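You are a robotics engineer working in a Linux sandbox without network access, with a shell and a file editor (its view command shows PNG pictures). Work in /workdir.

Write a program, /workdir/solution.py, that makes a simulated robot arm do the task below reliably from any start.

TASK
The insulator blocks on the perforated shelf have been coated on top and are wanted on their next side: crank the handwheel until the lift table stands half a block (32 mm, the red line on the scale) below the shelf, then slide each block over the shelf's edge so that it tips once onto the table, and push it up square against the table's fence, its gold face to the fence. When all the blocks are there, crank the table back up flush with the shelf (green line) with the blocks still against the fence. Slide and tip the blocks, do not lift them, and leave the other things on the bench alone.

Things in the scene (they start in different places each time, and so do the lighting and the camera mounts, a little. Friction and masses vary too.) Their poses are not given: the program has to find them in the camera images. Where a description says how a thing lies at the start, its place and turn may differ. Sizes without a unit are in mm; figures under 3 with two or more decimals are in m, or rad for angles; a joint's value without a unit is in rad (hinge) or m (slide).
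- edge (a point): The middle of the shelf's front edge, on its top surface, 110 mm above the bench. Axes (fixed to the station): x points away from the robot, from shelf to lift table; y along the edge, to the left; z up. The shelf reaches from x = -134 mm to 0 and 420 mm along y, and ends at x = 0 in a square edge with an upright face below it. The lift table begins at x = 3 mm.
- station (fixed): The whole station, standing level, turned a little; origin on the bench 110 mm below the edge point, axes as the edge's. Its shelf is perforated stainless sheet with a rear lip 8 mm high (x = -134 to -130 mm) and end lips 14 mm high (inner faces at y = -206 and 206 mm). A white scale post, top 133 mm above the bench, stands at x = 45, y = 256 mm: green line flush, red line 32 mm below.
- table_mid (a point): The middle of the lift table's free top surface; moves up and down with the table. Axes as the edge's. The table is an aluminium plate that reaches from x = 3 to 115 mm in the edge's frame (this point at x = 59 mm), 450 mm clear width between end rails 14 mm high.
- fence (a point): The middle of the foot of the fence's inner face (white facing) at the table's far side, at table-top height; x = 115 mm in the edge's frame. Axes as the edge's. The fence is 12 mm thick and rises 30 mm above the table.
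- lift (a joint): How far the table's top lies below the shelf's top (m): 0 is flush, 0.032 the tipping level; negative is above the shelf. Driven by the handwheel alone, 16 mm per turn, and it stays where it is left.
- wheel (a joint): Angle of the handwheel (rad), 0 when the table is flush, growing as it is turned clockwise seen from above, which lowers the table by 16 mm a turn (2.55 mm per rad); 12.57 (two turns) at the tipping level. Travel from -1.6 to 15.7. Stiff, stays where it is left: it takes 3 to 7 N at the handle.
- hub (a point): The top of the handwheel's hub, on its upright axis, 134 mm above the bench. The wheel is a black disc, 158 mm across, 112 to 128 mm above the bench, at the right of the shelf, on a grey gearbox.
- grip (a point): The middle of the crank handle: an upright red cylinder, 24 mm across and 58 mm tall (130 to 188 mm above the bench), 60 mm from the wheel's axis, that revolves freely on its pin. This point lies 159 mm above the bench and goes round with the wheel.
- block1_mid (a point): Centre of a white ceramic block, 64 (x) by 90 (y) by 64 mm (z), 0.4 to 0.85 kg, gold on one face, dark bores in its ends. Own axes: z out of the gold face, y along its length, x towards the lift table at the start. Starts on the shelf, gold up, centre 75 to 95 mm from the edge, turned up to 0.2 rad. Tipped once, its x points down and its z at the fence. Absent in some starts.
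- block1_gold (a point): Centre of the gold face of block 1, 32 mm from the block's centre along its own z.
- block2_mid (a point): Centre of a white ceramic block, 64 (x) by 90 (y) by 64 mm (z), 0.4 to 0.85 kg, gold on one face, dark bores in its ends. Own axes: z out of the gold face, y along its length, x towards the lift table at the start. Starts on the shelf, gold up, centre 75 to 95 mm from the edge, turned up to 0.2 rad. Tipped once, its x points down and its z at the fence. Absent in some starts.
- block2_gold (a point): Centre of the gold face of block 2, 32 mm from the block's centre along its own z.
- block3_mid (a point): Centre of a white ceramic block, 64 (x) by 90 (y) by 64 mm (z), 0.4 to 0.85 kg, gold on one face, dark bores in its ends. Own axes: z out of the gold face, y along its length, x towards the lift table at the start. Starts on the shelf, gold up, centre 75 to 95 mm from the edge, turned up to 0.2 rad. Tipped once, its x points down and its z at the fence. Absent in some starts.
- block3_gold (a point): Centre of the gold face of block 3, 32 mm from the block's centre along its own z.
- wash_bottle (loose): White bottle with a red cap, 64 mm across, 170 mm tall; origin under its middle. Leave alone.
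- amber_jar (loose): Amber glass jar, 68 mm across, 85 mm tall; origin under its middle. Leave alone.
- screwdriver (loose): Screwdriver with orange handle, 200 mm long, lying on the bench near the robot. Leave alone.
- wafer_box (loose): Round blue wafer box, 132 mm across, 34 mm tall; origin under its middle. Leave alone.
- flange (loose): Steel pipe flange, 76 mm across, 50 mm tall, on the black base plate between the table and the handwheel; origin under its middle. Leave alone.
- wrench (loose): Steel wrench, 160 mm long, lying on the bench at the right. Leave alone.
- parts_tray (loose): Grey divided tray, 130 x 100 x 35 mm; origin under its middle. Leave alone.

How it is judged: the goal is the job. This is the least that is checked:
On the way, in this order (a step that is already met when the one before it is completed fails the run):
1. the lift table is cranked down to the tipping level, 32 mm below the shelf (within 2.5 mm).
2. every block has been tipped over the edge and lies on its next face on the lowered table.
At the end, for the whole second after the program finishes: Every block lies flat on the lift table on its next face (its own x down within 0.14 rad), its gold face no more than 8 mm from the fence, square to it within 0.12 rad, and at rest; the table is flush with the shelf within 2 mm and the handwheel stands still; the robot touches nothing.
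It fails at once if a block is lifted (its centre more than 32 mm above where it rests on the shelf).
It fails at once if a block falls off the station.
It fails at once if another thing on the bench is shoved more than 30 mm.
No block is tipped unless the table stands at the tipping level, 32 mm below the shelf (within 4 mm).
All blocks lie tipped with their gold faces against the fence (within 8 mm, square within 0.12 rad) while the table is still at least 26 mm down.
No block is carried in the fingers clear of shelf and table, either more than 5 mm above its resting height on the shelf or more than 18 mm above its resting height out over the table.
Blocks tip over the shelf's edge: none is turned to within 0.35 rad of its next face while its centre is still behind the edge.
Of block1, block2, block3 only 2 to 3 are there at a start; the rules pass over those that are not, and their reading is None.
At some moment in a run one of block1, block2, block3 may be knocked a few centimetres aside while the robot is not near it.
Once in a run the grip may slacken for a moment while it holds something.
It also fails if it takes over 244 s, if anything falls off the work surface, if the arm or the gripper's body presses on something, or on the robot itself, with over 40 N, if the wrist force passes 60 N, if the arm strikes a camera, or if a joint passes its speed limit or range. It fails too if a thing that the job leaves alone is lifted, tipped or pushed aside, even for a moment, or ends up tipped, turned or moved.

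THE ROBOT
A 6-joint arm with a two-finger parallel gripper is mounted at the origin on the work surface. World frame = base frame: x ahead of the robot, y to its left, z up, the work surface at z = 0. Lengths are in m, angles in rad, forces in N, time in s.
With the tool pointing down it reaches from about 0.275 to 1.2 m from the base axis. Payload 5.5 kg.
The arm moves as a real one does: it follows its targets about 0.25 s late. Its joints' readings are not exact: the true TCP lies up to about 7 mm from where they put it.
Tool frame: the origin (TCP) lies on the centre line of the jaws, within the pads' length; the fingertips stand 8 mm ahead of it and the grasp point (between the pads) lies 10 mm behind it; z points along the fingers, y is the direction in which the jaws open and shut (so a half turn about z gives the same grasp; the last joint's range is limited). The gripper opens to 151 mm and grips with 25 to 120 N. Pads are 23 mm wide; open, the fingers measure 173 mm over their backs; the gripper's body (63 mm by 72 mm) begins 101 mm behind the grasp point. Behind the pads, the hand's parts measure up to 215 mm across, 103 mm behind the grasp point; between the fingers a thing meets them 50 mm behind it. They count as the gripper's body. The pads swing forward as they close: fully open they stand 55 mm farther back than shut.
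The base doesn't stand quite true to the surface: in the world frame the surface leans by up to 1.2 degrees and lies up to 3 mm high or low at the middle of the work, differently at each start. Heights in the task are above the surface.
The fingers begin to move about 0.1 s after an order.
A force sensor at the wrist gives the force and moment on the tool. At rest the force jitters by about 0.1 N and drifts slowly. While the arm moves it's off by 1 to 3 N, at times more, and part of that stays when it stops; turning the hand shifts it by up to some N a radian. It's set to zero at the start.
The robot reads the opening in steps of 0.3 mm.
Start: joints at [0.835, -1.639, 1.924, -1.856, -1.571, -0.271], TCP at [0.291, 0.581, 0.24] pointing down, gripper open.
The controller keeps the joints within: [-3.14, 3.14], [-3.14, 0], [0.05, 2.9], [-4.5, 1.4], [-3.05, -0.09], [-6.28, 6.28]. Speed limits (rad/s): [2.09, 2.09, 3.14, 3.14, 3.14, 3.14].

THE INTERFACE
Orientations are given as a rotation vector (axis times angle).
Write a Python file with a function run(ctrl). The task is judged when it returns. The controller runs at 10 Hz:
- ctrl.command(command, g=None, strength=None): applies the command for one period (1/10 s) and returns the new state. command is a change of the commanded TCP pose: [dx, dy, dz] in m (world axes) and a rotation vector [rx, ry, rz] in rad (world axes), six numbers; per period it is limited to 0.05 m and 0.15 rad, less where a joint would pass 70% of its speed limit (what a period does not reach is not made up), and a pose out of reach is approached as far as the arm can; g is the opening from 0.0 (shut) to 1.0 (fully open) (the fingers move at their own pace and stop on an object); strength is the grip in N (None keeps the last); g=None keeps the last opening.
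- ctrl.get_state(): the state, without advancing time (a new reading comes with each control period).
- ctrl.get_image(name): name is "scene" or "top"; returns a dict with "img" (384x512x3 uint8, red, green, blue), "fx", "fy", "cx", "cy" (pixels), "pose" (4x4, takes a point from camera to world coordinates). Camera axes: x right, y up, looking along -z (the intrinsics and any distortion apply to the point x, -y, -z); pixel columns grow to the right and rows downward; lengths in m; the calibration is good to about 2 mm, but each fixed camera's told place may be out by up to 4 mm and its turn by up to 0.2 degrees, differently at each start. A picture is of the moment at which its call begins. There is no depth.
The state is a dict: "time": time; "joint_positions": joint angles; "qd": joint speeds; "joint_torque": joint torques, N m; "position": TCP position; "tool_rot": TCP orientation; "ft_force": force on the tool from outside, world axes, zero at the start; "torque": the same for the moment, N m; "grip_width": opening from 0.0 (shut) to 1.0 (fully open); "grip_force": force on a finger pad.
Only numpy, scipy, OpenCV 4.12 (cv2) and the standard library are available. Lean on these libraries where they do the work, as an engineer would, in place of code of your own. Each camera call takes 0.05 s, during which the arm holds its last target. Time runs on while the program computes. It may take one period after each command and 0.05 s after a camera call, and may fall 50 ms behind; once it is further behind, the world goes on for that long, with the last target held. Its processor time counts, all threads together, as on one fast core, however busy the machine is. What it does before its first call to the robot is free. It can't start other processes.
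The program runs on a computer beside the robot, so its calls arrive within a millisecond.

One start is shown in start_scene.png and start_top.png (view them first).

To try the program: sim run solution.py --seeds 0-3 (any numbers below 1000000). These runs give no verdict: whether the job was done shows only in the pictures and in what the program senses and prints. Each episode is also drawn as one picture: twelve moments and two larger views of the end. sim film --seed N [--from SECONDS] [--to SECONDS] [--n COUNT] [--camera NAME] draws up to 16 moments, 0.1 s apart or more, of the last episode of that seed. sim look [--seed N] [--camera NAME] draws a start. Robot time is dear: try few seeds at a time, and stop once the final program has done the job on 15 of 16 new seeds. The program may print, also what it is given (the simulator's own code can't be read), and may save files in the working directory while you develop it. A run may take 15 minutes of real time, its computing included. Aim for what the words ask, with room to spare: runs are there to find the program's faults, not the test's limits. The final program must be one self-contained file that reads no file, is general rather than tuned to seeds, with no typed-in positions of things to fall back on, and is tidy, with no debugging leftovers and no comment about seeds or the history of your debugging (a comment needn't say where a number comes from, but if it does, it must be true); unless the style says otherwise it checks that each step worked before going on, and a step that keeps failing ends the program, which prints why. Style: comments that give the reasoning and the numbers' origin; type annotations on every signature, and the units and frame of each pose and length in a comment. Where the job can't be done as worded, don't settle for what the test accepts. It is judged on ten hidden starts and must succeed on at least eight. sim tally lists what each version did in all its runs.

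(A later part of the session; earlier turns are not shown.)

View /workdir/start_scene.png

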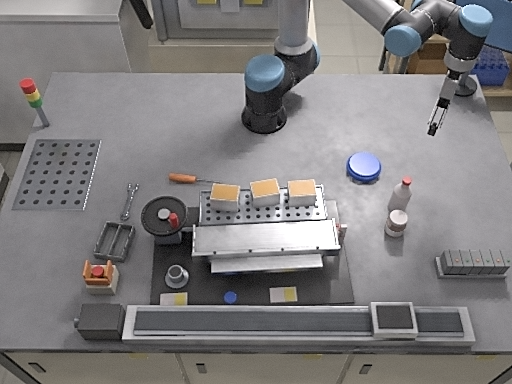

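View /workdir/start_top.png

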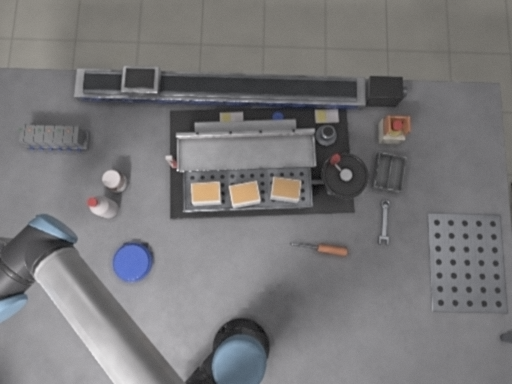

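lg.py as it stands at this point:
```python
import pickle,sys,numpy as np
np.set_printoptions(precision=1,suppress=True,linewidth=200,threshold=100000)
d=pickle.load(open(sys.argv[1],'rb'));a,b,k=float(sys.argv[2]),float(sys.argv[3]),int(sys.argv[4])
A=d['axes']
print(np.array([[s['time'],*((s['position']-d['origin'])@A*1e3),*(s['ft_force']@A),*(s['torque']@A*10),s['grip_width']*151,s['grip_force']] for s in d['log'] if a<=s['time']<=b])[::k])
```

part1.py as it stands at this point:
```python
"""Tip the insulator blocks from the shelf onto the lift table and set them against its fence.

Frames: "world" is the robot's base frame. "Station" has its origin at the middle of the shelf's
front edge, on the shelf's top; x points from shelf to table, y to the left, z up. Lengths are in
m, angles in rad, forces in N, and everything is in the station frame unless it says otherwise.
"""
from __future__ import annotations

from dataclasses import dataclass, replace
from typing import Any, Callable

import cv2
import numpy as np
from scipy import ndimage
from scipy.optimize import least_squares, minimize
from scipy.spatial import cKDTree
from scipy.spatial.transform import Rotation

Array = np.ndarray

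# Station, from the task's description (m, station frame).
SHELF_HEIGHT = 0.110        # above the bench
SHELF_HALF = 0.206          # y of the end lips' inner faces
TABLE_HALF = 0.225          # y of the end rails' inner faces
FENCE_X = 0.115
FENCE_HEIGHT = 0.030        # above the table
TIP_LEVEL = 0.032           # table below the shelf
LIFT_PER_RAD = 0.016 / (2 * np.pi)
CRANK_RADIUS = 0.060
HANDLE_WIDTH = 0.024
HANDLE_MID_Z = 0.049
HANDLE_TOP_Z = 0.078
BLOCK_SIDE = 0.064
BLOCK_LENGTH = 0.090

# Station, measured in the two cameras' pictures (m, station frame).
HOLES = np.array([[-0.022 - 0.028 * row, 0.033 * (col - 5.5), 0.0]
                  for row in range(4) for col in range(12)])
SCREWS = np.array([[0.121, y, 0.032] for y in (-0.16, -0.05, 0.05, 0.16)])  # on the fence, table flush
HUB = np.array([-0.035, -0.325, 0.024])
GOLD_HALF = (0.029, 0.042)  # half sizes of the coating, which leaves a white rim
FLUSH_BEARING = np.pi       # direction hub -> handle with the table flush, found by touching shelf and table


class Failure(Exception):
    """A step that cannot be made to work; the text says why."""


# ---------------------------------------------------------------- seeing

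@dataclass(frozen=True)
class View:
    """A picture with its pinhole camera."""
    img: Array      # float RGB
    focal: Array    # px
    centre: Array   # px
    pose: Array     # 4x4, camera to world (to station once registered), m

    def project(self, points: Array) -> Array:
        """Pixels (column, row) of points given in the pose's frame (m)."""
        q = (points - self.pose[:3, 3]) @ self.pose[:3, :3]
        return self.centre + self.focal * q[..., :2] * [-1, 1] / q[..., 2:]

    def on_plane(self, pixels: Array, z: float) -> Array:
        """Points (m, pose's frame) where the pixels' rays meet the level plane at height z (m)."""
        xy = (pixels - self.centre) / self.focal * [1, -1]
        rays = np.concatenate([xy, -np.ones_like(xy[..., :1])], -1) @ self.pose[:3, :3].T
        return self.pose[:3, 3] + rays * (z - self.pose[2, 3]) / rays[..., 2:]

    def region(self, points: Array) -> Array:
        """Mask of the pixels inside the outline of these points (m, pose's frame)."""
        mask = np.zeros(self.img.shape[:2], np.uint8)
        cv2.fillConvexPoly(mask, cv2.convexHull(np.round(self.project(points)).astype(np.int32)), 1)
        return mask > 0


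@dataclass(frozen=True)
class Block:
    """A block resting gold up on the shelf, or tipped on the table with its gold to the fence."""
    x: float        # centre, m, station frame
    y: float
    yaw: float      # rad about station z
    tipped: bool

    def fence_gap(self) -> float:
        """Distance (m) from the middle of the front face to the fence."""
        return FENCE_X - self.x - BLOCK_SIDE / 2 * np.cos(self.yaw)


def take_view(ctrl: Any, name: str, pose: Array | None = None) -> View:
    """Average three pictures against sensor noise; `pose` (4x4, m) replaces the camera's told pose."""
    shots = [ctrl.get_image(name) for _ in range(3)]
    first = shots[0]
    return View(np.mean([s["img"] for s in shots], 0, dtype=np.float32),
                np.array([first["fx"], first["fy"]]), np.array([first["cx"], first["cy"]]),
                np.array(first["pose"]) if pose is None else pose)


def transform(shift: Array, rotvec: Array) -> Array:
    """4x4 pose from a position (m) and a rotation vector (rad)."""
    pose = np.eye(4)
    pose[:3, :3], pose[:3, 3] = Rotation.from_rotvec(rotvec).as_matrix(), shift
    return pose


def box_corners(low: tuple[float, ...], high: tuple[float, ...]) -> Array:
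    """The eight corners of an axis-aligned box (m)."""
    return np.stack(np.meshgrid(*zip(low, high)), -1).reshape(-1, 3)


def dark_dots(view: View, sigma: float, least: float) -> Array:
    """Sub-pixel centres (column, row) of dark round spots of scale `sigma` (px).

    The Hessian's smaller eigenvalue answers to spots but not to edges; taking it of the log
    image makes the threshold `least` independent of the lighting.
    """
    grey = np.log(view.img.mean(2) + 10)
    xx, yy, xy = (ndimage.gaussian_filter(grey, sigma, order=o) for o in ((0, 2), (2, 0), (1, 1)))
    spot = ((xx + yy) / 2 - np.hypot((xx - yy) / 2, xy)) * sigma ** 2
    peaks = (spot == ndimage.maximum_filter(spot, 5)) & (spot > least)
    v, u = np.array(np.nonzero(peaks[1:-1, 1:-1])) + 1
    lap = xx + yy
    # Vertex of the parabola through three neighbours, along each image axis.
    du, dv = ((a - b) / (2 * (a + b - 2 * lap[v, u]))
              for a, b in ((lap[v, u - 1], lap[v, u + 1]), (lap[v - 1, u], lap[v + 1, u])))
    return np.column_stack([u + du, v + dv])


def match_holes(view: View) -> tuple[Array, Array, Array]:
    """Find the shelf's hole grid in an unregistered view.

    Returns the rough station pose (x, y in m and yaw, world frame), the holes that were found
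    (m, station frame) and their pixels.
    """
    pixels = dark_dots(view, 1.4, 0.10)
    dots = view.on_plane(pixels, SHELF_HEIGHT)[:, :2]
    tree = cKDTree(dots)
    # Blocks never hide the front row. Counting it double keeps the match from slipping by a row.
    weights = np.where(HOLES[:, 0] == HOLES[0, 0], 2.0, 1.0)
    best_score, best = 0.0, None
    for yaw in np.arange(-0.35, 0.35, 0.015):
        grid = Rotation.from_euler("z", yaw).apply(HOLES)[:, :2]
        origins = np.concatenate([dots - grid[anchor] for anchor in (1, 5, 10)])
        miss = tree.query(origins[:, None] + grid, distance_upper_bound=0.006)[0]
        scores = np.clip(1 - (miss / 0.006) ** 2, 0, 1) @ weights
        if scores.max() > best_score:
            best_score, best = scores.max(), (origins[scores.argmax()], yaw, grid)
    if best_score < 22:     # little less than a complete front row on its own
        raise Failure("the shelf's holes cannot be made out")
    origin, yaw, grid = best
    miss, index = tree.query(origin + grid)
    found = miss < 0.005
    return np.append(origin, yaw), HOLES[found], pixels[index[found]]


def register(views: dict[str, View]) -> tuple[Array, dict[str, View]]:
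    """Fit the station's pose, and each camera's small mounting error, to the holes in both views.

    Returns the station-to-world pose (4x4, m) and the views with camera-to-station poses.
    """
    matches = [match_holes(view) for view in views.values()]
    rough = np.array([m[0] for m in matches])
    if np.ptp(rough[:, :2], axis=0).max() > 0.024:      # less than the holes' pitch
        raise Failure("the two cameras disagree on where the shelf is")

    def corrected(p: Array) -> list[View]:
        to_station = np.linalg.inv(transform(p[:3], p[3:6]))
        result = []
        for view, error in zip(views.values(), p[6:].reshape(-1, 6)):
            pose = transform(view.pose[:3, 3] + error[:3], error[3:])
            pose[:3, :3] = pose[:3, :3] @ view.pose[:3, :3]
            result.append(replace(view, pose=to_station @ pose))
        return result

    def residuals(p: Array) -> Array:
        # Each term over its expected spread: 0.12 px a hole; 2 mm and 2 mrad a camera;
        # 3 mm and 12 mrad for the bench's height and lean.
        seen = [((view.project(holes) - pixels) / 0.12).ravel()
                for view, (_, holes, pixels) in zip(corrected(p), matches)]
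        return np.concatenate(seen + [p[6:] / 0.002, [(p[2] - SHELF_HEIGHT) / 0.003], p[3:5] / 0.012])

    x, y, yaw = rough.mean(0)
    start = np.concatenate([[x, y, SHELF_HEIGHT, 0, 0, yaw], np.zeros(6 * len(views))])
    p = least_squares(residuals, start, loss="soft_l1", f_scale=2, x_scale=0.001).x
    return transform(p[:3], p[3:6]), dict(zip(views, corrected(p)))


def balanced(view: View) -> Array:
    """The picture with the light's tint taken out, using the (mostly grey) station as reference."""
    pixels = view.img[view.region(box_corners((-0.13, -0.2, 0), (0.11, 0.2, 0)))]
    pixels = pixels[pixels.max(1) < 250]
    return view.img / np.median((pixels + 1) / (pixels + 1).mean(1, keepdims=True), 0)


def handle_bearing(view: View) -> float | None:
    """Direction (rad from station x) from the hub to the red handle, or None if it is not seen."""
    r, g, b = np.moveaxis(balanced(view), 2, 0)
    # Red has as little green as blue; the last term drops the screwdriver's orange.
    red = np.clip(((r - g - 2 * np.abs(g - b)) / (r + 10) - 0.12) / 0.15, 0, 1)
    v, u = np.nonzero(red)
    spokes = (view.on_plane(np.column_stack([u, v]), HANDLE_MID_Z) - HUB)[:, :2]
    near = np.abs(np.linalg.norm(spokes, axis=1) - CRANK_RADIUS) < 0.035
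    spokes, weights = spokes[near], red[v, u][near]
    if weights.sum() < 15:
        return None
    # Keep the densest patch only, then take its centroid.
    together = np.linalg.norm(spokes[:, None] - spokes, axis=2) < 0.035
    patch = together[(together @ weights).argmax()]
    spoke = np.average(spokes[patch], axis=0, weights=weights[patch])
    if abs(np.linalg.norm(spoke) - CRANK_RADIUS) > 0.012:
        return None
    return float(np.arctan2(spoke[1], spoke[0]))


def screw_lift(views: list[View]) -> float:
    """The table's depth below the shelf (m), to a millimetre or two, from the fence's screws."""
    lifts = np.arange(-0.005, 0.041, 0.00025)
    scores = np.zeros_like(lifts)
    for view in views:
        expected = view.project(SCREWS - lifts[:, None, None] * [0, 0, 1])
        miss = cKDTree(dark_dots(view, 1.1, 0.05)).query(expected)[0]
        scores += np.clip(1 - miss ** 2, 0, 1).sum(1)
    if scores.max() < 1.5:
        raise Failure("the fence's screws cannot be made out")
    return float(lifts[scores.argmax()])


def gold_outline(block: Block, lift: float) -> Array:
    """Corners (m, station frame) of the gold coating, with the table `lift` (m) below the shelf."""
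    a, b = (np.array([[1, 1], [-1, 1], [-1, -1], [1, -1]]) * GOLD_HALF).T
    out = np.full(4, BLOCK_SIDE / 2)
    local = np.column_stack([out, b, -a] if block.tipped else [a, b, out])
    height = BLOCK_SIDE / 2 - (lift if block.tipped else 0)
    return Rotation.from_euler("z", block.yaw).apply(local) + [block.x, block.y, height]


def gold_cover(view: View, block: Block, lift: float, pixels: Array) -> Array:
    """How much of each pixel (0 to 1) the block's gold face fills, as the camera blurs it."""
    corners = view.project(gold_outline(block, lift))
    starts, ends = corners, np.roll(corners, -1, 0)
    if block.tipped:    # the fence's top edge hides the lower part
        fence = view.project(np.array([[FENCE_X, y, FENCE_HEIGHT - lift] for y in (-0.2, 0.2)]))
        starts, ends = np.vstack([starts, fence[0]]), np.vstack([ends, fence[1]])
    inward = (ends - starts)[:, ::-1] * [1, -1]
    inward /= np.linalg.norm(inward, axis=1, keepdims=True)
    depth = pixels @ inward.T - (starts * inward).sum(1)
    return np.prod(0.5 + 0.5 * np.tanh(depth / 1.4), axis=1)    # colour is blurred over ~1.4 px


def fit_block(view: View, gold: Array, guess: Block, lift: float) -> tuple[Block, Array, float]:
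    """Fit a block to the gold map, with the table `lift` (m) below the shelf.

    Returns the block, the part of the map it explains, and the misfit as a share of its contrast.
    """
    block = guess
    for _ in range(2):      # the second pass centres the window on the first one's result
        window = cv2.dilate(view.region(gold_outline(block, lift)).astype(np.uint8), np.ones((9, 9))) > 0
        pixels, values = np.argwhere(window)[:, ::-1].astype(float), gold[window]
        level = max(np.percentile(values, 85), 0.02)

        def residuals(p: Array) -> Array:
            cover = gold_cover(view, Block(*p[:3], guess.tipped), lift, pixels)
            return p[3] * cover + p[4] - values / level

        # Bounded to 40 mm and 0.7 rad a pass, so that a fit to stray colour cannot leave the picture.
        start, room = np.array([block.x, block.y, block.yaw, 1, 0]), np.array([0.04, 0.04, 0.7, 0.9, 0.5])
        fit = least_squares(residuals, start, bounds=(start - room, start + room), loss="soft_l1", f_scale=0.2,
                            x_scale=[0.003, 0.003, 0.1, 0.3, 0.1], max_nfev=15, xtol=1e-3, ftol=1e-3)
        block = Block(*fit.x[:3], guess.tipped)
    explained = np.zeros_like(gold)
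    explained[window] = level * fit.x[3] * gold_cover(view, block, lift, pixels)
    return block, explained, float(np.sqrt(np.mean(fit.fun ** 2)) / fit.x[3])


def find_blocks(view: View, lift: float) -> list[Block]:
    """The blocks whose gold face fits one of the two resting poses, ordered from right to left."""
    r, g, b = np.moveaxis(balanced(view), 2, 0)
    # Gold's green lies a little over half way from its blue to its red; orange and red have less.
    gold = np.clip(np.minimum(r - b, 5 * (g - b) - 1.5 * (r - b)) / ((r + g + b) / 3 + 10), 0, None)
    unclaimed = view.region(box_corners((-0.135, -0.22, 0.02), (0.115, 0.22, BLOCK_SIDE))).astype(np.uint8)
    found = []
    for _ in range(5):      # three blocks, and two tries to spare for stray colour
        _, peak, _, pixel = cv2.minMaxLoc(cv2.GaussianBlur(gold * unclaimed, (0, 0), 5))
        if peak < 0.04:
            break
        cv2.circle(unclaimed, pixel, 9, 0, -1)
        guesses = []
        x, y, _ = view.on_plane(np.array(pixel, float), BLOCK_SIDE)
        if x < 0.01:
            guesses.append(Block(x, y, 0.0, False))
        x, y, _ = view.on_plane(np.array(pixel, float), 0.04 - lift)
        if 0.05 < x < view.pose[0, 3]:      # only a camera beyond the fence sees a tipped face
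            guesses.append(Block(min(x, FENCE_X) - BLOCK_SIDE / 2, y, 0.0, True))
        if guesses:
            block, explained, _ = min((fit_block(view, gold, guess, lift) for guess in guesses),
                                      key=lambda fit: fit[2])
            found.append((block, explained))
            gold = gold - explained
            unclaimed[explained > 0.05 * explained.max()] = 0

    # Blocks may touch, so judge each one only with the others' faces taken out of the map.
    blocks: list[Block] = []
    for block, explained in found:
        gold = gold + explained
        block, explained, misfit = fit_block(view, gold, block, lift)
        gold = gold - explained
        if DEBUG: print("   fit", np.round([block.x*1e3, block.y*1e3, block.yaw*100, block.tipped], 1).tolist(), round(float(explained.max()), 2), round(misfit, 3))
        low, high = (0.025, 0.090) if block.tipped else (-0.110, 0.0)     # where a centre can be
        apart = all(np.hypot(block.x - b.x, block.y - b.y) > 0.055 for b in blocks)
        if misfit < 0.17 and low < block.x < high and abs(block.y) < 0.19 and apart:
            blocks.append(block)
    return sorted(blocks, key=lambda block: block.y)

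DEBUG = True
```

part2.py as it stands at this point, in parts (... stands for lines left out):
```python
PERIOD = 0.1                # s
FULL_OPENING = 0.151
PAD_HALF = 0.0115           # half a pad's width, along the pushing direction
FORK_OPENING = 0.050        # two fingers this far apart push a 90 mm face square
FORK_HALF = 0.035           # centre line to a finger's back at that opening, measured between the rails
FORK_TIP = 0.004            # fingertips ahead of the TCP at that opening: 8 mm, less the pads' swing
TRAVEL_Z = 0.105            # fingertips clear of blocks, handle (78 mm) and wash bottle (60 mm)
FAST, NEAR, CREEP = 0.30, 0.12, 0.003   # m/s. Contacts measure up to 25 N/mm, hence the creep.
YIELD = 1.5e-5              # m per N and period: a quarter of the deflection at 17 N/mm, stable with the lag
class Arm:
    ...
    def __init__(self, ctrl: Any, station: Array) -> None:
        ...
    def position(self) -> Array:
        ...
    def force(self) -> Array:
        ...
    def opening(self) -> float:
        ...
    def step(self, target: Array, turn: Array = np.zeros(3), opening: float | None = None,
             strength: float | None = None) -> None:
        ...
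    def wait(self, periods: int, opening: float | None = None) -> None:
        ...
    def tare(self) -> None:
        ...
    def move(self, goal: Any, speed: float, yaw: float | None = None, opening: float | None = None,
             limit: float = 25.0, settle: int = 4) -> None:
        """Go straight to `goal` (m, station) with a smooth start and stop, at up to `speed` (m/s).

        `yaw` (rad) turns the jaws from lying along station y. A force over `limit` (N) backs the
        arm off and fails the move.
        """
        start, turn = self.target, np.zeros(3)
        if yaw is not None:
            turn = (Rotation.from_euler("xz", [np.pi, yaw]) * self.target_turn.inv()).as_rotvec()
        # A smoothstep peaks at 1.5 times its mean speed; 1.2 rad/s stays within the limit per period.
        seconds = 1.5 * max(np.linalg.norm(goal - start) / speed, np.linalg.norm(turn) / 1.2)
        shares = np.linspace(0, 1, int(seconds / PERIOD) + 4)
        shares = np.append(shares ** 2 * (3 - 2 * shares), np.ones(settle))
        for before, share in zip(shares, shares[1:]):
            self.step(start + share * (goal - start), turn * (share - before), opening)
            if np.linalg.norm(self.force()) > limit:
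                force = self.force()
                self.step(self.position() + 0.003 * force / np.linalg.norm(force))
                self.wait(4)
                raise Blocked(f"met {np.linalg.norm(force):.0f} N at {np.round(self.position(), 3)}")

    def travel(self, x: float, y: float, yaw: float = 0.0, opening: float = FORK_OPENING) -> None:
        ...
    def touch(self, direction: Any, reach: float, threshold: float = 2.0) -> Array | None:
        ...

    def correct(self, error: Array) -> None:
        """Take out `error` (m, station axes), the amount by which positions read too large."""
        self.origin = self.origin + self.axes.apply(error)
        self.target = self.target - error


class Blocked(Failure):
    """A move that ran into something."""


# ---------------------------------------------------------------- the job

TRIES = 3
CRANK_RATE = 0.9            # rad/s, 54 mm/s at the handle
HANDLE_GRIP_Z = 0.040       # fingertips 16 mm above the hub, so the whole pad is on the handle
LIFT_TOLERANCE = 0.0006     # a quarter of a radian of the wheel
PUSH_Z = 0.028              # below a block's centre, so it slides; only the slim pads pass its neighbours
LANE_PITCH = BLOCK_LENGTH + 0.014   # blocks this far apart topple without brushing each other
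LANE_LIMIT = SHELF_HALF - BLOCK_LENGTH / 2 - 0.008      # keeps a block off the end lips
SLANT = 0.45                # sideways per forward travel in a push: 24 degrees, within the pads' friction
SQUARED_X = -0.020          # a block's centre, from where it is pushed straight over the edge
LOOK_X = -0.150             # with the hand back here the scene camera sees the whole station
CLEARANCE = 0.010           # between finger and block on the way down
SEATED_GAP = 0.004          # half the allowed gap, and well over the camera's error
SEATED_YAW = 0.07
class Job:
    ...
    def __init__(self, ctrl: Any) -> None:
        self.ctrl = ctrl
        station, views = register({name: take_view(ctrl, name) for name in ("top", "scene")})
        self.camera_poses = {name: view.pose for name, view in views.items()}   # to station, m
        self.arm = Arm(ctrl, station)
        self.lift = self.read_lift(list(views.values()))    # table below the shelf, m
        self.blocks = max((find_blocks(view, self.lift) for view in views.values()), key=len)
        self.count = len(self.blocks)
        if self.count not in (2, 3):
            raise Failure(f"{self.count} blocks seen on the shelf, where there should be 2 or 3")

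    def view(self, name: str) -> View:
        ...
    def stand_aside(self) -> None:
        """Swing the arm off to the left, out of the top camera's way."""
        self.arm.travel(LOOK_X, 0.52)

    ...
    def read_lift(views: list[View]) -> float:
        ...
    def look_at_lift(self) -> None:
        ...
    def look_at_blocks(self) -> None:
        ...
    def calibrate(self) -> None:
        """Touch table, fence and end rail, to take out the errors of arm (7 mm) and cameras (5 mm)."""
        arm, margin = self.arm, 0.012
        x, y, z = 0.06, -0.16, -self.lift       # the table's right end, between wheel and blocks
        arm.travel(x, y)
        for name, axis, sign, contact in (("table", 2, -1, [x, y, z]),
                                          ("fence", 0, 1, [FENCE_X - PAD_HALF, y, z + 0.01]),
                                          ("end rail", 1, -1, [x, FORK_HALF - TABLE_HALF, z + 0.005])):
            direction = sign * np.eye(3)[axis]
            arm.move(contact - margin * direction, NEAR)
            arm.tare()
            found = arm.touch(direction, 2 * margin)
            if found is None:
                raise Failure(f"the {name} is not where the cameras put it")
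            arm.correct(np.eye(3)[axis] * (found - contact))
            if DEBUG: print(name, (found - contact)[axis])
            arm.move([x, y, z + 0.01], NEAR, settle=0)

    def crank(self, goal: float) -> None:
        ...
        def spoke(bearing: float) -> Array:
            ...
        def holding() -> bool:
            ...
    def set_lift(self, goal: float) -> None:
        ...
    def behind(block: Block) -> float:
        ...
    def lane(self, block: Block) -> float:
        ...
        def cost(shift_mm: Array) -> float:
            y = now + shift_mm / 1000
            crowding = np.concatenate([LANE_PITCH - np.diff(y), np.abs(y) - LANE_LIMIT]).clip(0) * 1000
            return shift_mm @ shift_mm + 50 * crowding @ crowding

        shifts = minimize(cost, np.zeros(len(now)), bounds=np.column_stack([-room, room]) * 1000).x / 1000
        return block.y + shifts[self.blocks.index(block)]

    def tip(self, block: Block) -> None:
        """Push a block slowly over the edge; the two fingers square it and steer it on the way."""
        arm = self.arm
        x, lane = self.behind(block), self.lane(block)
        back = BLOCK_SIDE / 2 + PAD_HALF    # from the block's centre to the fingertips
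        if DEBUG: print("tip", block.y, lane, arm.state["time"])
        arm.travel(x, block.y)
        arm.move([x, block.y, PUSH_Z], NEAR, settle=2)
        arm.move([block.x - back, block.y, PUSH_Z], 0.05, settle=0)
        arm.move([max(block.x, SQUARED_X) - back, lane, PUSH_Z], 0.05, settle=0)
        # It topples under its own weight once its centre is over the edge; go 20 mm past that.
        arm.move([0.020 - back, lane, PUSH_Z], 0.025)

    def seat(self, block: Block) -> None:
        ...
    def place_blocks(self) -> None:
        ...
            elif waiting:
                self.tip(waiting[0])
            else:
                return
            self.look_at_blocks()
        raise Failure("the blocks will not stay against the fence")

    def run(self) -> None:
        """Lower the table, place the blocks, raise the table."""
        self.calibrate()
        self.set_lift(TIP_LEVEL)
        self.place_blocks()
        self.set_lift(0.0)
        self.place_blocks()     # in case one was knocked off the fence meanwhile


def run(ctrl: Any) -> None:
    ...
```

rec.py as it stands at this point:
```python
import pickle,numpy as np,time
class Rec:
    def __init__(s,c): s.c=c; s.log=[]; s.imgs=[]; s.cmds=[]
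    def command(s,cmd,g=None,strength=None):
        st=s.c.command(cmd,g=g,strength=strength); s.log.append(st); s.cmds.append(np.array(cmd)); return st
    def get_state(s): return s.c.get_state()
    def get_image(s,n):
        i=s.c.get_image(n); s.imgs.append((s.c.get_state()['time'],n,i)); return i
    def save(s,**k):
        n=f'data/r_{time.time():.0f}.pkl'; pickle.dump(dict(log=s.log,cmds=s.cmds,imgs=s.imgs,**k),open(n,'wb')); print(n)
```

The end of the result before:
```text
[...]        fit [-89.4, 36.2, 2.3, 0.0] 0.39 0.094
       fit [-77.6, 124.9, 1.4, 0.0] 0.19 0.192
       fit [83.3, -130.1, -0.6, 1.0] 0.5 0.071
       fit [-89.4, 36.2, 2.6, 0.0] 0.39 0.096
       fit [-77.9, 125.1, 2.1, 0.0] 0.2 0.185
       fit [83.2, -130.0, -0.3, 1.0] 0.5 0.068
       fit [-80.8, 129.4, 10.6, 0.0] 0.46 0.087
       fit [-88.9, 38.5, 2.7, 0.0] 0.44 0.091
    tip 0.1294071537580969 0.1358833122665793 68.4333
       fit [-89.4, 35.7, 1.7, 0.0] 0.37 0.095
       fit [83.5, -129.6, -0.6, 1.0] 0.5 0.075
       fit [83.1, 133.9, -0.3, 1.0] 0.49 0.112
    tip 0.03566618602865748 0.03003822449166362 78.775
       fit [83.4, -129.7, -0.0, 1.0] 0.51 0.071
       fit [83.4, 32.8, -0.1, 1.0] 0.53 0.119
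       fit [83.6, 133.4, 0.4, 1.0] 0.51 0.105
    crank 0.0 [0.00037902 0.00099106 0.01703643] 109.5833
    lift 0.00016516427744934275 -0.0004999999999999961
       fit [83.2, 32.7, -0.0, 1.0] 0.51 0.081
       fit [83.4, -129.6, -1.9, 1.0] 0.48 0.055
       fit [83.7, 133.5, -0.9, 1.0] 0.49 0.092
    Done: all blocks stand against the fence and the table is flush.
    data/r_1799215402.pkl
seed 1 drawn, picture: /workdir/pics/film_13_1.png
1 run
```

```bash
cd /workdir; python3 lg.py data/r_1799215402.pkl 55.5 62 1; sim film --seed 1 --from 58.6 --to 60.2 --n 16
```

View /workdir/pics/film_13_1.png

```text
[[  55.5 -135.4  -76.9  105.1   -0.6   -0.7   -0.3   -0.8   -0.6    0.    50.     0. ]
 [  55.6 -135.2  -92.3  105.1   -0.2    0.4    0.5   -0.9   -0.5    0.1   50.     0. ]
 [  55.7 -135.1 -105.6  105.1    0.4   -0.5   -0.3   -1.    -0.6    0.1   50.     0. ]
 [  55.8 -135.1 -116.4  105.    -0.1   -1.4    0.6   -1.    -0.6   -0.    50.     0. ]
 [  55.9 -135.  -124.6  105.    -0.7    0.3   -0.4   -1.1   -0.6    0.1   50.     0. ]
 [  56.  -135.  -130.2  105.    -0.1   -0.1    0.4   -0.9   -0.6    0.1   50.     0. ]
 [  56.1 -135.1 -133.4  105.    -0.1   -0.     0.3   -0.7   -0.6    0.1   50.     0. ]
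 [  56.2 -135.1 -135.   105.    -0.5    0.5    0.4   -0.4   -0.7    0.1   50.     0. ]
 [  56.3 -135.1 -135.8  105.    -0.6    0.3    0.1   -0.2   -0.7    0.    50.     0. ]
 [  56.4 -135.1 -136.2  105.    -0.4    0.4    0.4   -0.2   -0.6    0.1   50.     0. ]
 [  56.5 -135.1 -136.3  104.4   -0.3    0.     0.1   -0.2   -0.5    0.    50.     0. ]
 [  56.6 -135.  -136.4  102.5   -0.3   -0.7    0.1   -0.3   -0.6    0.    50.     0. ]
 [  56.7 -135.  -136.5   98.9   -0.1    0.5   -0.    -0.2   -0.6   -0.    50.     0. ]
 [  56.8 -135.  -136.5   93.5   -0.2    0.3    0.4   -0.2   -0.7    0.1   50.     0. ]
 [  56.9 -135.  -136.5   86.5   -0.     0.3    1.9   -0.2   -0.6   -0.1   50.     0. ]
 [  57.  -134.9 -136.5   78.3   -0.4   -0.3    0.4   -0.2   -0.5    0.    50.     0. ]
 [  57.1 -134.9 -136.6   69.5   -0.7    0.4    0.7   -0.2   -0.6    0.    50.     0. ]
 [  57.2 -134.9 -136.5   60.5   -0.3    1.5   -0.3   -0.2   -0.6    0.    50.     0. ]
 [  57.3 -134.9 -136.5   51.9    0.1    0.7   -0.4   -0.2   -0.6    0.1   50.     0. ]
 [  57.4 -135.  -136.5   44.1   -0.5   -0.3    0.7   -0.2   -0.7    0.1   50.     0. ]
 [  57.5 -135.1 -136.5   37.7   -0.9    0.2    0.4   -0.2   -0.6    0.1   50.     0. ]
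 [  57.6 -135.1 -136.5   33.2   -0.5    0.3   -0.3   -0.2   -0.7    0.    50.     0. ]
 [  57.7 -135.1 -136.5   30.6   -0.2    0.4    0.1   -0.2   -0.7    0.    50.     0. ]
 [  57.8 -135.1 -136.5   29.2    0.2    0.4    0.3   -0.1   -0.6    0.1   50.     0. ]
 [  57.9 -134.8 -136.5   28.6   -0.3    0.7    0.4   -0.2   -0.5    0.1   50.     0. ]
 [  58.  -134.  -136.5   28.3   -0.9    0.6    0.1   -0.2   -0.4    0.    50.     0. ]
 [  58.1 -132.4 -136.5   28.1   -0.8   -0.3    0.6   -0.2   -0.5    0.    50.     0. ]
 [  58.2 -130.2 -136.5   28.1   -1.1    0.5   -0.    -0.2   -0.5    0.    50.     0. ]
 [  58.3 -127.6 -136.5   28.    -0.6    0.7   -0.6   -0.2   -0.5    0.1   50.     0. ]
 [  58.4 -124.9 -136.5   28.    -0.5    0.3    0.1   -0.9    1.5   -0.2   50.     0.4]
 [  58.5 -122.5 -136.5   28.    -1.7   -0.3    0.2   -1.6    2.1   -0.3   50.     0.4]
 [  58.6 -120.6 -136.5   28.    -0.6   -0.3    0.8   -1.8    2.1   -0.2   50.     0.4]
 [  58.7 -119.4 -136.5   28.    -0.7   -0.8    0.7   -2.     2.3   -0.3   50.     0.4]
 [  58.8 -118.2 -136.5   28.    -1.    -0.1    0.2   -2.     2.6   -0.3   50.     0.4]
 [  58.9 -116.8 -136.5   28.    -0.8    0.1    0.4   -2.     2.6   -0.4   50.     0.4]
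 [  59.  -115.  -136.5   28.    -1.6   -0.4   -0.1   -2.     2.7   -0.3   50.     0.4]
 [  59.1 -112.6 -136.5   28.    -1.7   -0.9    0.3   -2.     2.6   -0.4   50.     0.4]
 [  59.2 -109.7 -136.5   28.    -1.1   -0.5    0.4   -2.1    2.5   -0.3   50.     0.4]
 [  59.3 -106.4 -136.5   28.    -1.3   -0.2    0.9   -2.     3.1   -0.2   50.     0.7]
 [  59.4 -102.7 -136.5   28.    -1.7   -0.     1.4   -0.1    3.5    0.2   50.     0.6]
 [  59.5  -98.8 -136.5   28.    -1.1    0.1    1.2   -0.2    3.3    0.1   50.     0.5]
 [  59.6  -94.7 -136.5   28.    -1.3    0.6    0.8   -0.     3.4    0.2   50.     0.6]
 [  59.7  -90.5 -136.5   28.1   -1.7    0.9    1.3   -0.1    3.4    0.1   50.     0.6]
 [  59.8  -86.2 -136.5   28.1   -1.8    0.2    1.    -0.1    3.3    0.1   50.     0.6]
 [  59.9  -82.1 -136.5   28.1   -1.3    0.1    0.8   -0.1    3.2    0.1   50.     0.5]
 [  60.   -78.3 -136.5   28.1   -1.4    0.2    0.7   -0.1    3.3    0.1   50.     0.6]
 [  60.1  -74.7 -136.5   28.1   -1.9    0.1    0.7    0.     3.2    0.1   50.     0.6]
 [  60.2  -71.5 -136.5   28.1   -1.7   -0.2    1.2   -0.1    3.2    0.    50.     0.6]
 [  60.3  -68.8 -136.5   28.    -1.2   -0.1    1.2   -0.1    3.     0.    50.     0.5]
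 [  60.4  -66.7 -136.5   28.    -1.5   -0.1    0.7   -0.     3.2    0.1   50.     0.6]
 [  60.5  -65.2 -136.5   28.    -1.7   -0.5    1.    -0.1    3.1   -0.    50.     0.6]
 [  60.6  -64.3 -136.5   28.1   -1.9   -0.2    0.9   -0.2    3.2    0.    50.     0.5]
 [  60.7  -63.7 -136.5   28.    -1.8    0.2    1.1   -0.1    3.4   -0.1   50.     0.6]
 [  60.8  -63.  -136.5   28.    -2.    -0.3    1.2   -0.1    3.6   -0.    50.     0.6]
 [  60.9  -62.3 -136.5   28.    -1.9    0.2    1.1   -0.1    3.5    0.1   50.     0.6]
 [  61.   -61.3 -136.5   28.    -1.7    0.2    1.4   -0.1    3.6    0.1   50.     0.6]
 [  61.1  -60.2 -136.5   28.    -2.2    0.3    1.3   -0.1    3.5    0.    50.     0.6]
 [  61.2  -58.8 -136.5   28.    -2.3    0.4    1.    -0.1    3.4    0.1   50.     0.6]
 [  61.3  -57.3 -136.5   28.    -1.4   -0.1    0.8   -0.1    3.3    0.    50.     0.5]
 [  61.4  -55.6 -136.5   28.    -2.3   -0.2    0.6   -0.1    3.3   -0.    50.     0.5]
 [  61.5  -53.8 -136.5   28.    -1.8   -0.6    0.8   -0.1    3.3   -0.    50.     0.6]
 [  61.6  -51.8 -136.5   28.    -1.6   -0.4    1.1   -0.1    3.2    0.1   50.     0.5]
 [  61.7  -49.8 -136.5   28.    -1.5   -0.1    1.2   -0.1    3.7    0.1   50.     0.6]
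 [  61.8  -47.6 -136.5   28.    -0.8   -0.     1.4   -0.2    3.3    0.1   50.     0.5]
 [  61.9  -45.5 -136.5   28.    -1.7    0.7    2.1   -0.2    3.5    0.1   50.     0.6]
 [  62.   -43.3 -136.5   28.    -1.    -0.2    1.1   -0.1    3.1   -0.    50.     0.5]]
picture: /workdir/pics/part_0_1.png
```

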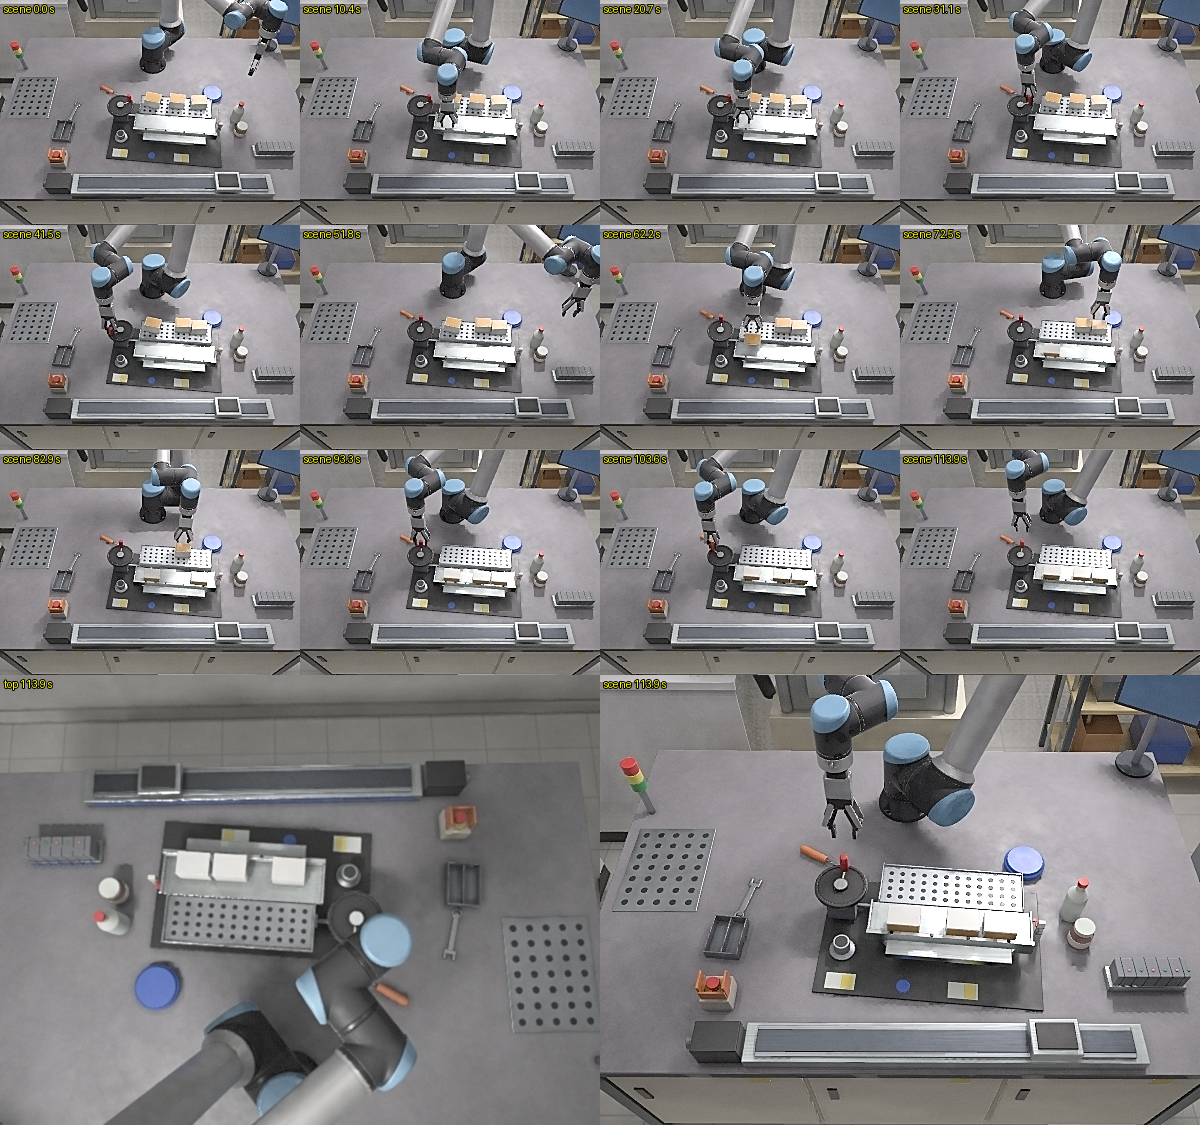

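```bash
cd /workdir; python3 lg.py data/r_1799215402.pkl 62 63.3 1; sim film --seed 1 --from 61.9 --to 62.7 --n 9
```

View /workdir/pics/part_1_1.png

```text
[[  62.   -43.3 -136.5   28.    -1.    -0.2    1.1   -0.1    3.1   -0.    50.     0.5]
 [  62.1  -41.1 -136.5   28.    -0.5   -0.3    0.4   -0.2   -0.6    0.1   50.     0. ]
 [  62.2  -38.9 -136.5   28.     0.1   -0.4    0.1   -0.1   -0.6    0.    50.     0. ]
 [  62.3  -36.8 -136.5   28.    -0.6    0.2    0.2   -0.2   -0.7    0.    50.     0. ]
 [  62.4  -34.7 -136.5   28.    -0.2    0.1   -0.5   -0.2   -0.6    0.    50.     0. ]
 [  62.5  -32.8 -136.5   28.    -0.4   -0.    -0.5   -0.1   -0.6   -0.    50.     0. ]
 [  62.6  -31.  -136.5   28.    -0.2    0.     0.1   -0.2   -0.6   -0.1   50.     0. ]
 [  62.7  -29.3 -136.5   28.    -0.    -0.1    0.1   -0.2   -0.7   -0.1   50.     0. ]
 [  62.8  -27.8 -136.5   28.    -0.1   -0.    -0.6   -0.2   -0.7   -0.1   50.     0. ]
 [  62.9  -26.6 -136.5   28.     0.2    0.1   -0.2   -0.2   -0.6   -0.    50.     0. ]
 [  63.   -25.5 -136.5   28.     0.1    0.1   -0.2   -0.2   -0.7   -0.    50.     0. ]
 [  63.1  -24.7 -136.5   28.    -0.    -0.3   -0.1   -0.2   -0.7   -0.1   50.     0. ]
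 [  63.2  -24.1 -136.5   28.     0.2    0.1   -0.1   -0.2   -0.6    0.1   50.     0. ]
 [  63.3  -23.8 -136.5   28.     0.2    0.2   -0.3   -0.1   -0.6    0.    50.     0. ]]
picture: /workdir/pics/part_1_1.png
```

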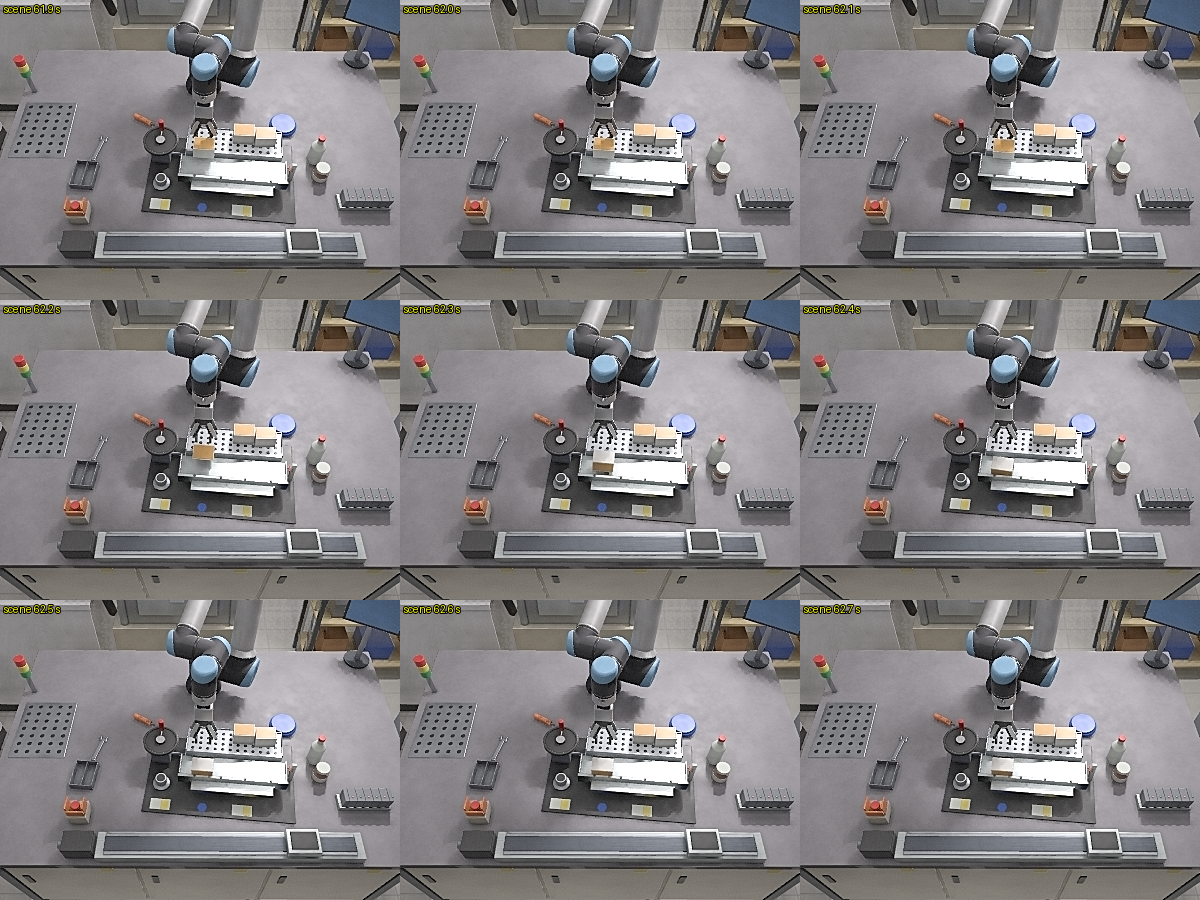

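```bash
cd /workdir; python3 - <<'E'
s=open('part1.py').read()
s=s.replace('''def find_blocks(view: View, lift: float) -> list[Block]:
    """The blocks whose gold face fits one of the two resting poses, ordered from right to left."""
''','''def find_blocks(view: View, lift: float, worst_misfit: float = 0.17) -> list[Block]:
    """The blocks whose gold face fits one of the two resting poses, ordered from right to left.

    `lift` is the table's depth (m). A clean face has a misfit near 0.08, one in strong glare 0.2.
    """
''').replace("misfit < 0.17 and","misfit < worst_misfit and")
s=s.replace('''        if DEBUG: print("   fit", np''','''        if DEBUG and (worst_misfit < .2 or misfit > .2): print("   fit", np''')
s=s.replace('''    if scores.max() < 1.5:
''','''    if DEBUG: print("screws", round(scores.max(), 2))
    if scores.max() < 1.5:
''')
open('part1.py','w').write(s)
s=open('part2.py').read()
s=s.replace('''        self.arm = Arm(ctrl, station)
''','''        self.arm = Arm(ctrl, station)
        self.home = self.arm.position()     # where the arm hides nothing from either camera, m
''')
s=s.replace('''        """Swing the arm off to the left, out of the top camera's way."""
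        self.arm.travel(LOOK_X, 0.52)''','''        """Swing the arm back to where it started, out of the top camera's way."""
        self.arm.travel(*self.home[:2])''')
s=s.replace("arm, margin = self.arm, 0.012","arm, margin = self.arm, 0.014")
a=s.index("    def tip(self"); b=s.index("    def run(self)")
s=s[:a]+'''    def hover(self, block: Block) -> None:
        """Go above the push's starting point, and make sure that nothing was knocked on the way there."""
        self.arm.travel(self.behind(block), block.y)
        # Even a face in glare shows a shift of a centimetre, so take rough fits too.
        for seen in find_blocks(self.view("scene"), self.lift, worst_misfit=0.3):
            if min(np.hypot(seen.x - b.x, seen.y - b.y) for b in self.blocks) > 0.008:
                raise Setback("a block has moved since the last look")

    def tip(self, block: Block) -> Block:
        """Push a block slowly over the edge, squaring and steering it; returns it as it has landed."""
        arm, lane = self.arm, self.lane(block)
        back = BLOCK_SIDE / 2 + PAD_HALF    # from the block's centre to the fingertips
        if DEBUG: print("tip", block.y, lane, arm.state["time"])
        arm.move([self.behind(block), block.y, PUSH_Z], NEAR, settle=2)
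        arm.move([block.x - back, block.y, PUSH_Z], 0.05, settle=0)
        arm.move([max(block.x, SQUARED_X) - back, lane, PUSH_Z], 0.05, settle=0)
        # It topples under its own weight once its centre is over the edge; go 20 mm past that.
        arm.move([0.020 - back, lane, PUSH_Z], 0.025)
        for landed in find_blocks(self.view("scene"), self.lift):
            if landed.tipped and abs(landed.y - lane) < BLOCK_LENGTH / 2:
                if arm.target[0] > self.behind(landed):
                    arm.move([self.behind(landed), lane, PUSH_Z], NEAR, settle=0)
                return landed
        raise Setback("the block is not seen lying tipped on the table")

    def seat(self, block: Block) -> None:
        """Push a tipped block, from above or behind its back, until the fence is felt."""
        arm, x = self.arm, self.behind(block)
        seated = FENCE_X - BLOCK_SIDE - PAD_HALF    # fingertip x with the block against the fence
        low = 0.018 - self.lift                     # below the fence's top, so the block cannot topple
        high = max(low, 0.006)                      # just clear of the shelf, until the fingers are past it
        arm.move([x, block.y, high], NEAR)
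        arm.tare()
        if x < PAD_HALF + 0.006:
            arm.move([PAD_HALF + 0.006, block.y, high], 0.05, settle=0)
        arm.move([seated - 0.010, block.y, low], 0.05, settle=0)
        arm.move([seated - 0.003, block.y, low], 0.02, settle=2)
        # The heaviest block weighs 8.3 N, so sliding it takes less than this.
        contact = arm.touch([1, 0, 0], 0.008, threshold=8.0)
        if DEBUG: print("seat", contact is not None and contact[0] - seated, arm.state["time"])
        arm.move(arm.target - [0.006, 0, 0], NEAR, settle=0)
        if contact is None or abs(contact[0] - seated) > SEATED_GAP:
            raise Setback("the fence was not felt where it should be")

    def place_blocks(self) -> None:
        """Work until every block is seen against the fence, looking afresh before each one."""
        trouble = "they do not stay there"
        for _ in range(self.count + 2 * TRIES):
            self.arm.travel(LOOK_X, self.arm.target[1])
            self.look_at_blocks()
            loose = [b for b in self.blocks
                     if b.tipped and (b.fence_gap() > SEATED_GAP or abs(b.yaw) > SEATED_YAW)]
            # The foremost block first: it cannot catch on a neighbour's corner.
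            waiting = sorted((b for b in self.blocks if not b.tipped), key=lambda b: -b.x)
            if not loose and not waiting:
                return
            if waiting and abs(self.lift - TIP_LEVEL) > LIFT_TOLERANCE:
                raise Failure("a block is on the shelf while the table is not at the tipping level")
            block = (loose + waiting)[0]
            try:
                self.hover(block)
                self.seat(block if block.tipped else self.tip(block))
            except Setback as why:
                trouble = str(why)
                print(f"Looking again: {why}")
        raise Failure(f"the blocks cannot be set against the fence: {trouble}")

'''+s[b:]
s=s.replace('''

class Blocked(Failure):
    """A move that ran into something."""
''','').replace("raise Blocked(","raise Setback(")
open('part2.py','w').write(s)
s=open('part1.py').read()
s=s.replace('''the text says why."""
''','''the text says why."""


class Setback(Failure):
    """A step that went wrong, but may work after a fresh look."""
''')
open('part1.py','w').write(s)
E
cat > mk.sh <<'E'
cat part1.py part2.py > work.py
cat work.py > dev.py
cat >> dev.py <<'F'
import sys; sys.path.insert(0,'/workdir')
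from rec import Rec
_run=run
_init=Job.__init__
J={}
def init(self,c): J['j']=self; _init(self,c)
Job.__init__=init
def gauge(j):
    a=j.arm; z=[]
    a.travel(-.016,0)
    for x in(-.016,.02):
        a.move([x,0,.012],NEAR,settle=0);a.move([x,0,.004],NEAR); a.tare(); z.append(a.touch([0,0,-1],.01)[2]); a.move([x,0,.012],NEAR,settle=0)
    print('GAUGE shelf,table mm',np.round(np.array(z)*1e3,2)); a.travel(-.1,0)
def run(c):
    c=Rec(c)
    try:
        _run(c)
        if J['j'].lift<.003: gauge(J['j'])
    finally: j=J['j']; c.save(poses=j.camera_poses,axes=j.arm.axes.as_matrix(),origin=j.arm.origin)
F
E
sed -i 's/time.time():.0f/time.time():.2f/' rec.py; sh mk.sh; sim run dev.py --seeds 2-4
```

```text
seed 2: ran (120.11 s, 1.01 s of it while the program computed)
  peaks (forces smoothed over 0.04 s; joint_speed as a share of its limit): {'wrist_N': 15.67, 'joint_speed': 0.28}
  printed:
    screws 7.74
    lift 0.009053918690831976 0.008500000000000011
       fit [-80.7, -120.8, -13.9, 0.0] 0.44 0.085
       fit [-83.4, 10.9, 9.3, 0.0] 0.44 0.081
       fit [-84.0, 11.4, 9.7, 0.0] 0.6 0.068
       fit [-81.7, -120.7, -14.4, 0.0] 0.58 0.076
    table 0.007031656849881383
    fence 0.0014243258930237424
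    end rail -0.0036193252345352034
    crank 0.0 [-0.00031235 -0.00210792  0.01571346] 42.7083
    screws 3.95
    lift 0.0319487163401032 0.032000000000000035
       fit [-84.0, 11.4, 9.5, 0.0] 0.59 0.067
       fit [-81.6, -120.6, -14.1, 0.0] 0.59 0.074
    tip -0.120569697429646 -0.120569697429646 48.0583
       fit [-84.1, 11.5, 9.7, 0.0] 0.6 0.066
       fit [84.0, -118.1, -1.4, 1.0] 0.43 0.056
    seat -0.0008696333700918546 60.675
       fit [-97.7, 39.0, 1.2, 0.0] 0.59 0.07
       fit [84.7, -118.3, -0.4, 1.0] 0.45 0.051
    tip 0.03899279568790447 0.03899279568790447 65.075
       fit [84.7, -118.3, -0.6, 1.0] 0.44 0.049
       fit [84.4, 35.9, 0.1, 1.0] 0.43 0.093
    seat -0.0006488085481042641 78.2083
       fit [84.7, -118.3, -0.5, 1.0] 0.45 0.049
       fit [84.5, 35.9, 0.4, 1.0] 0.43 0.095
    crank 0.0 [0.00030944 0.00115378 0.01722015] 101.4333
    screws 3.93
    lift 0.00016767677152122713 -0.0002499999999999959
       fit [84.5, 35.2, -0.5, 1.0] 0.46 0.091
       fit [84.4, -118.4, 0.5, 1.0] 0.46 0.06
    Done: all blocks stand against the fence and the table is flush.
    GAUGE shelf,table mm [-0.91 -0.93]
    data/r_1799215640.19.pkl
seed 3: ran (121.4 s, 0.9 s of it while the program computed)
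  peaks (forces smoothed over 0.04 s; joint_speed as a share of its limit): {'wrist_N': 21.08, 'joint_speed': 0.27}
  printed:
    screws 7.23
    lift 0.004830755723138748 0.0047500000000000086
       fit [-92.6, -131.5, -12.9, 0.0] 0.43 0.089
       fit [-92.6, -2.9, 5.7, 0.0] 0.42 0.083
       fit [-92.2, -2.7, 5.4, 0.0] 0.6 0.076
       fit [-92.3, -131.5, -13.2, 0.0] 0.58 0.075
    table 0.002414875755258659
    fence 0.0015388941370324954
    end rail 0.000171074414516581
    crank 0.0 [ 0.00262007 -0.00258171  0.01562472] 44.2167
    screws 3.57
    lift 0.03195441014055074 0.032250000000000036
       fit [-92.4, -131.6, -13.1, 0.0] 0.59 0.073
       fit [-95.7, 56.8, -2.6, 0.0] 0.59 0.072
    tip -0.13161746258979007 -0.13161746258979007 49.4167
       fit [-95.6, 56.8, -2.3, 0.0] 0.59 0.068
       fit [83.6, -127.6, 1.1, 1.0] 0.45 0.088
    seat -0.0008881174611590215 62.3417
       fit [-95.7, 56.9, -2.3, 0.0] 0.58 0.072
       fit [83.9, -127.5, 0.8, 1.0] 0.45 0.086
    tip 0.05686232373719413 0.05686232373719413 66.9583
       fit [83.8, 57.0, 1.0, 1.0] 0.45 0.102
       fit [84.0, -127.4, 0.6, 1.0] 0.45 0.085
    seat -0.00018862336580566935 80.2083
       fit [83.9, 57.6, 0.1, 1.0] 0.45 0.105
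       fit [83.9, -127.4, 0.7, 1.0] 0.45 0.087
    crank 0.0 [0.00043775 0.00071987 0.01738106] 103.525
    screws 3.76
    lift 0.00021550313056080154 0.00025000000000000456
       fit [84.5, 57.6, 0.3, 1.0] 0.48 0.138
       fit [83.9, -127.4, 0.0, 1.0] 0.47 0.089
    Done: all blocks stand against the fence and the table is flush.
    GAUGE shelf,table mm [0.21 0.2 ]
    data/r_1799215639.91.pkl
seed 4: ran (83.29 s, 1.09 s of it while the program computed)
  peaks (forces smoothed over 0.04 s; joint_speed as a share of its limit): {'wrist_N': 13.78, 'joint_speed': 0.34}
  printed:
    screws 7.06
    lift 0.008897446306829067 0.009250000000000012
       fit [-83.5, 9.8, 17.0, 0.0] 0.43 0.08
       fit [-74.6, 126.9, -13.2, 0.0] 0.43 0.078
       fit [-82.0, -132.5, -3.2, 0.0] 0.42 0.081
       fit [-74.9, 127.1, -13.6, 0.0] 0.51 0.066
       fit [-84.6, 10.2, 16.4, 0.0] 0.4 0.072
       fit [-81.6, -132.3, -3.1, 0.0] 0.23 0.083
    table 0.004596437055786943
    fence 0.0022040705046618703
    end rail -0.0019317373792864523
    crank 0.0 [-0.00020057 -0.00233398  0.01632948] 43.425
    screws 3.86
    lift 0.03195757151580515 0.03350000000000004
       fit [-75.1, 127.0, -12.9, 0.0] 0.5 0.072
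       fit [-84.4, 10.1, 16.5, 0.0] 0.41 0.069
       fit [-81.4, -132.2, -3.2, 0.0] 0.23 0.087
    tip 0.12697792305303285 0.12697792305303285 50.0083
       fit [-84.5, 10.1, 16.5, 0.0] 0.41 0.072
       fit [-81.5, -132.2, -3.0, 0.0] 0.23 0.088
       fit [83.0, 130.5, 4.4, 1.0] 0.27 0.082
    seat -0.0006415304565420277 62.675
       fit [-84.5, 10.1, 16.5, 0.0] 0.41 0.071
       fit [-81.5, -132.2, -2.8, 0.0] 0.23 0.089
       fit [83.3, 130.7, 3.1, 1.0] 0.28 0.071
    tip -0.13221210524652177 -0.13221210524652177 67.725
       fit [-84.5, 10.1, 16.4, 0.0] 0.41 0.07
       fit [83.4, 130.5, 3.0, 1.0] 0.31 0.075
    Looking again: the block is not seen lying tipped on the table
       fit [-84.4, 10.0, 16.4, 0.0] 0.4 0.067
       fit [83.6, 130.5, 2.3, 1.0] 0.32 0.064
       fit [-84.6, 10.2, 16.6, 0.0] 0.4 0.072
       fit [83.4, 130.7, 3.5, 1.0] 0.29 0.081
       fit [-83.4, 9.8, 16.9, 0.0] 0.44 0.08
    Stopped: only 2 of 3 blocks lie flat on shelf or table
    data/r_1799215597.45.pkl
seed 2 drawn, picture: /workdir/pics/film_16_2.png
seed 3 drawn, picture: /workdir/pics/film_16_3.png
seed 4 drawn, picture: /workdir/pics/film_16_4.png
3 run
```

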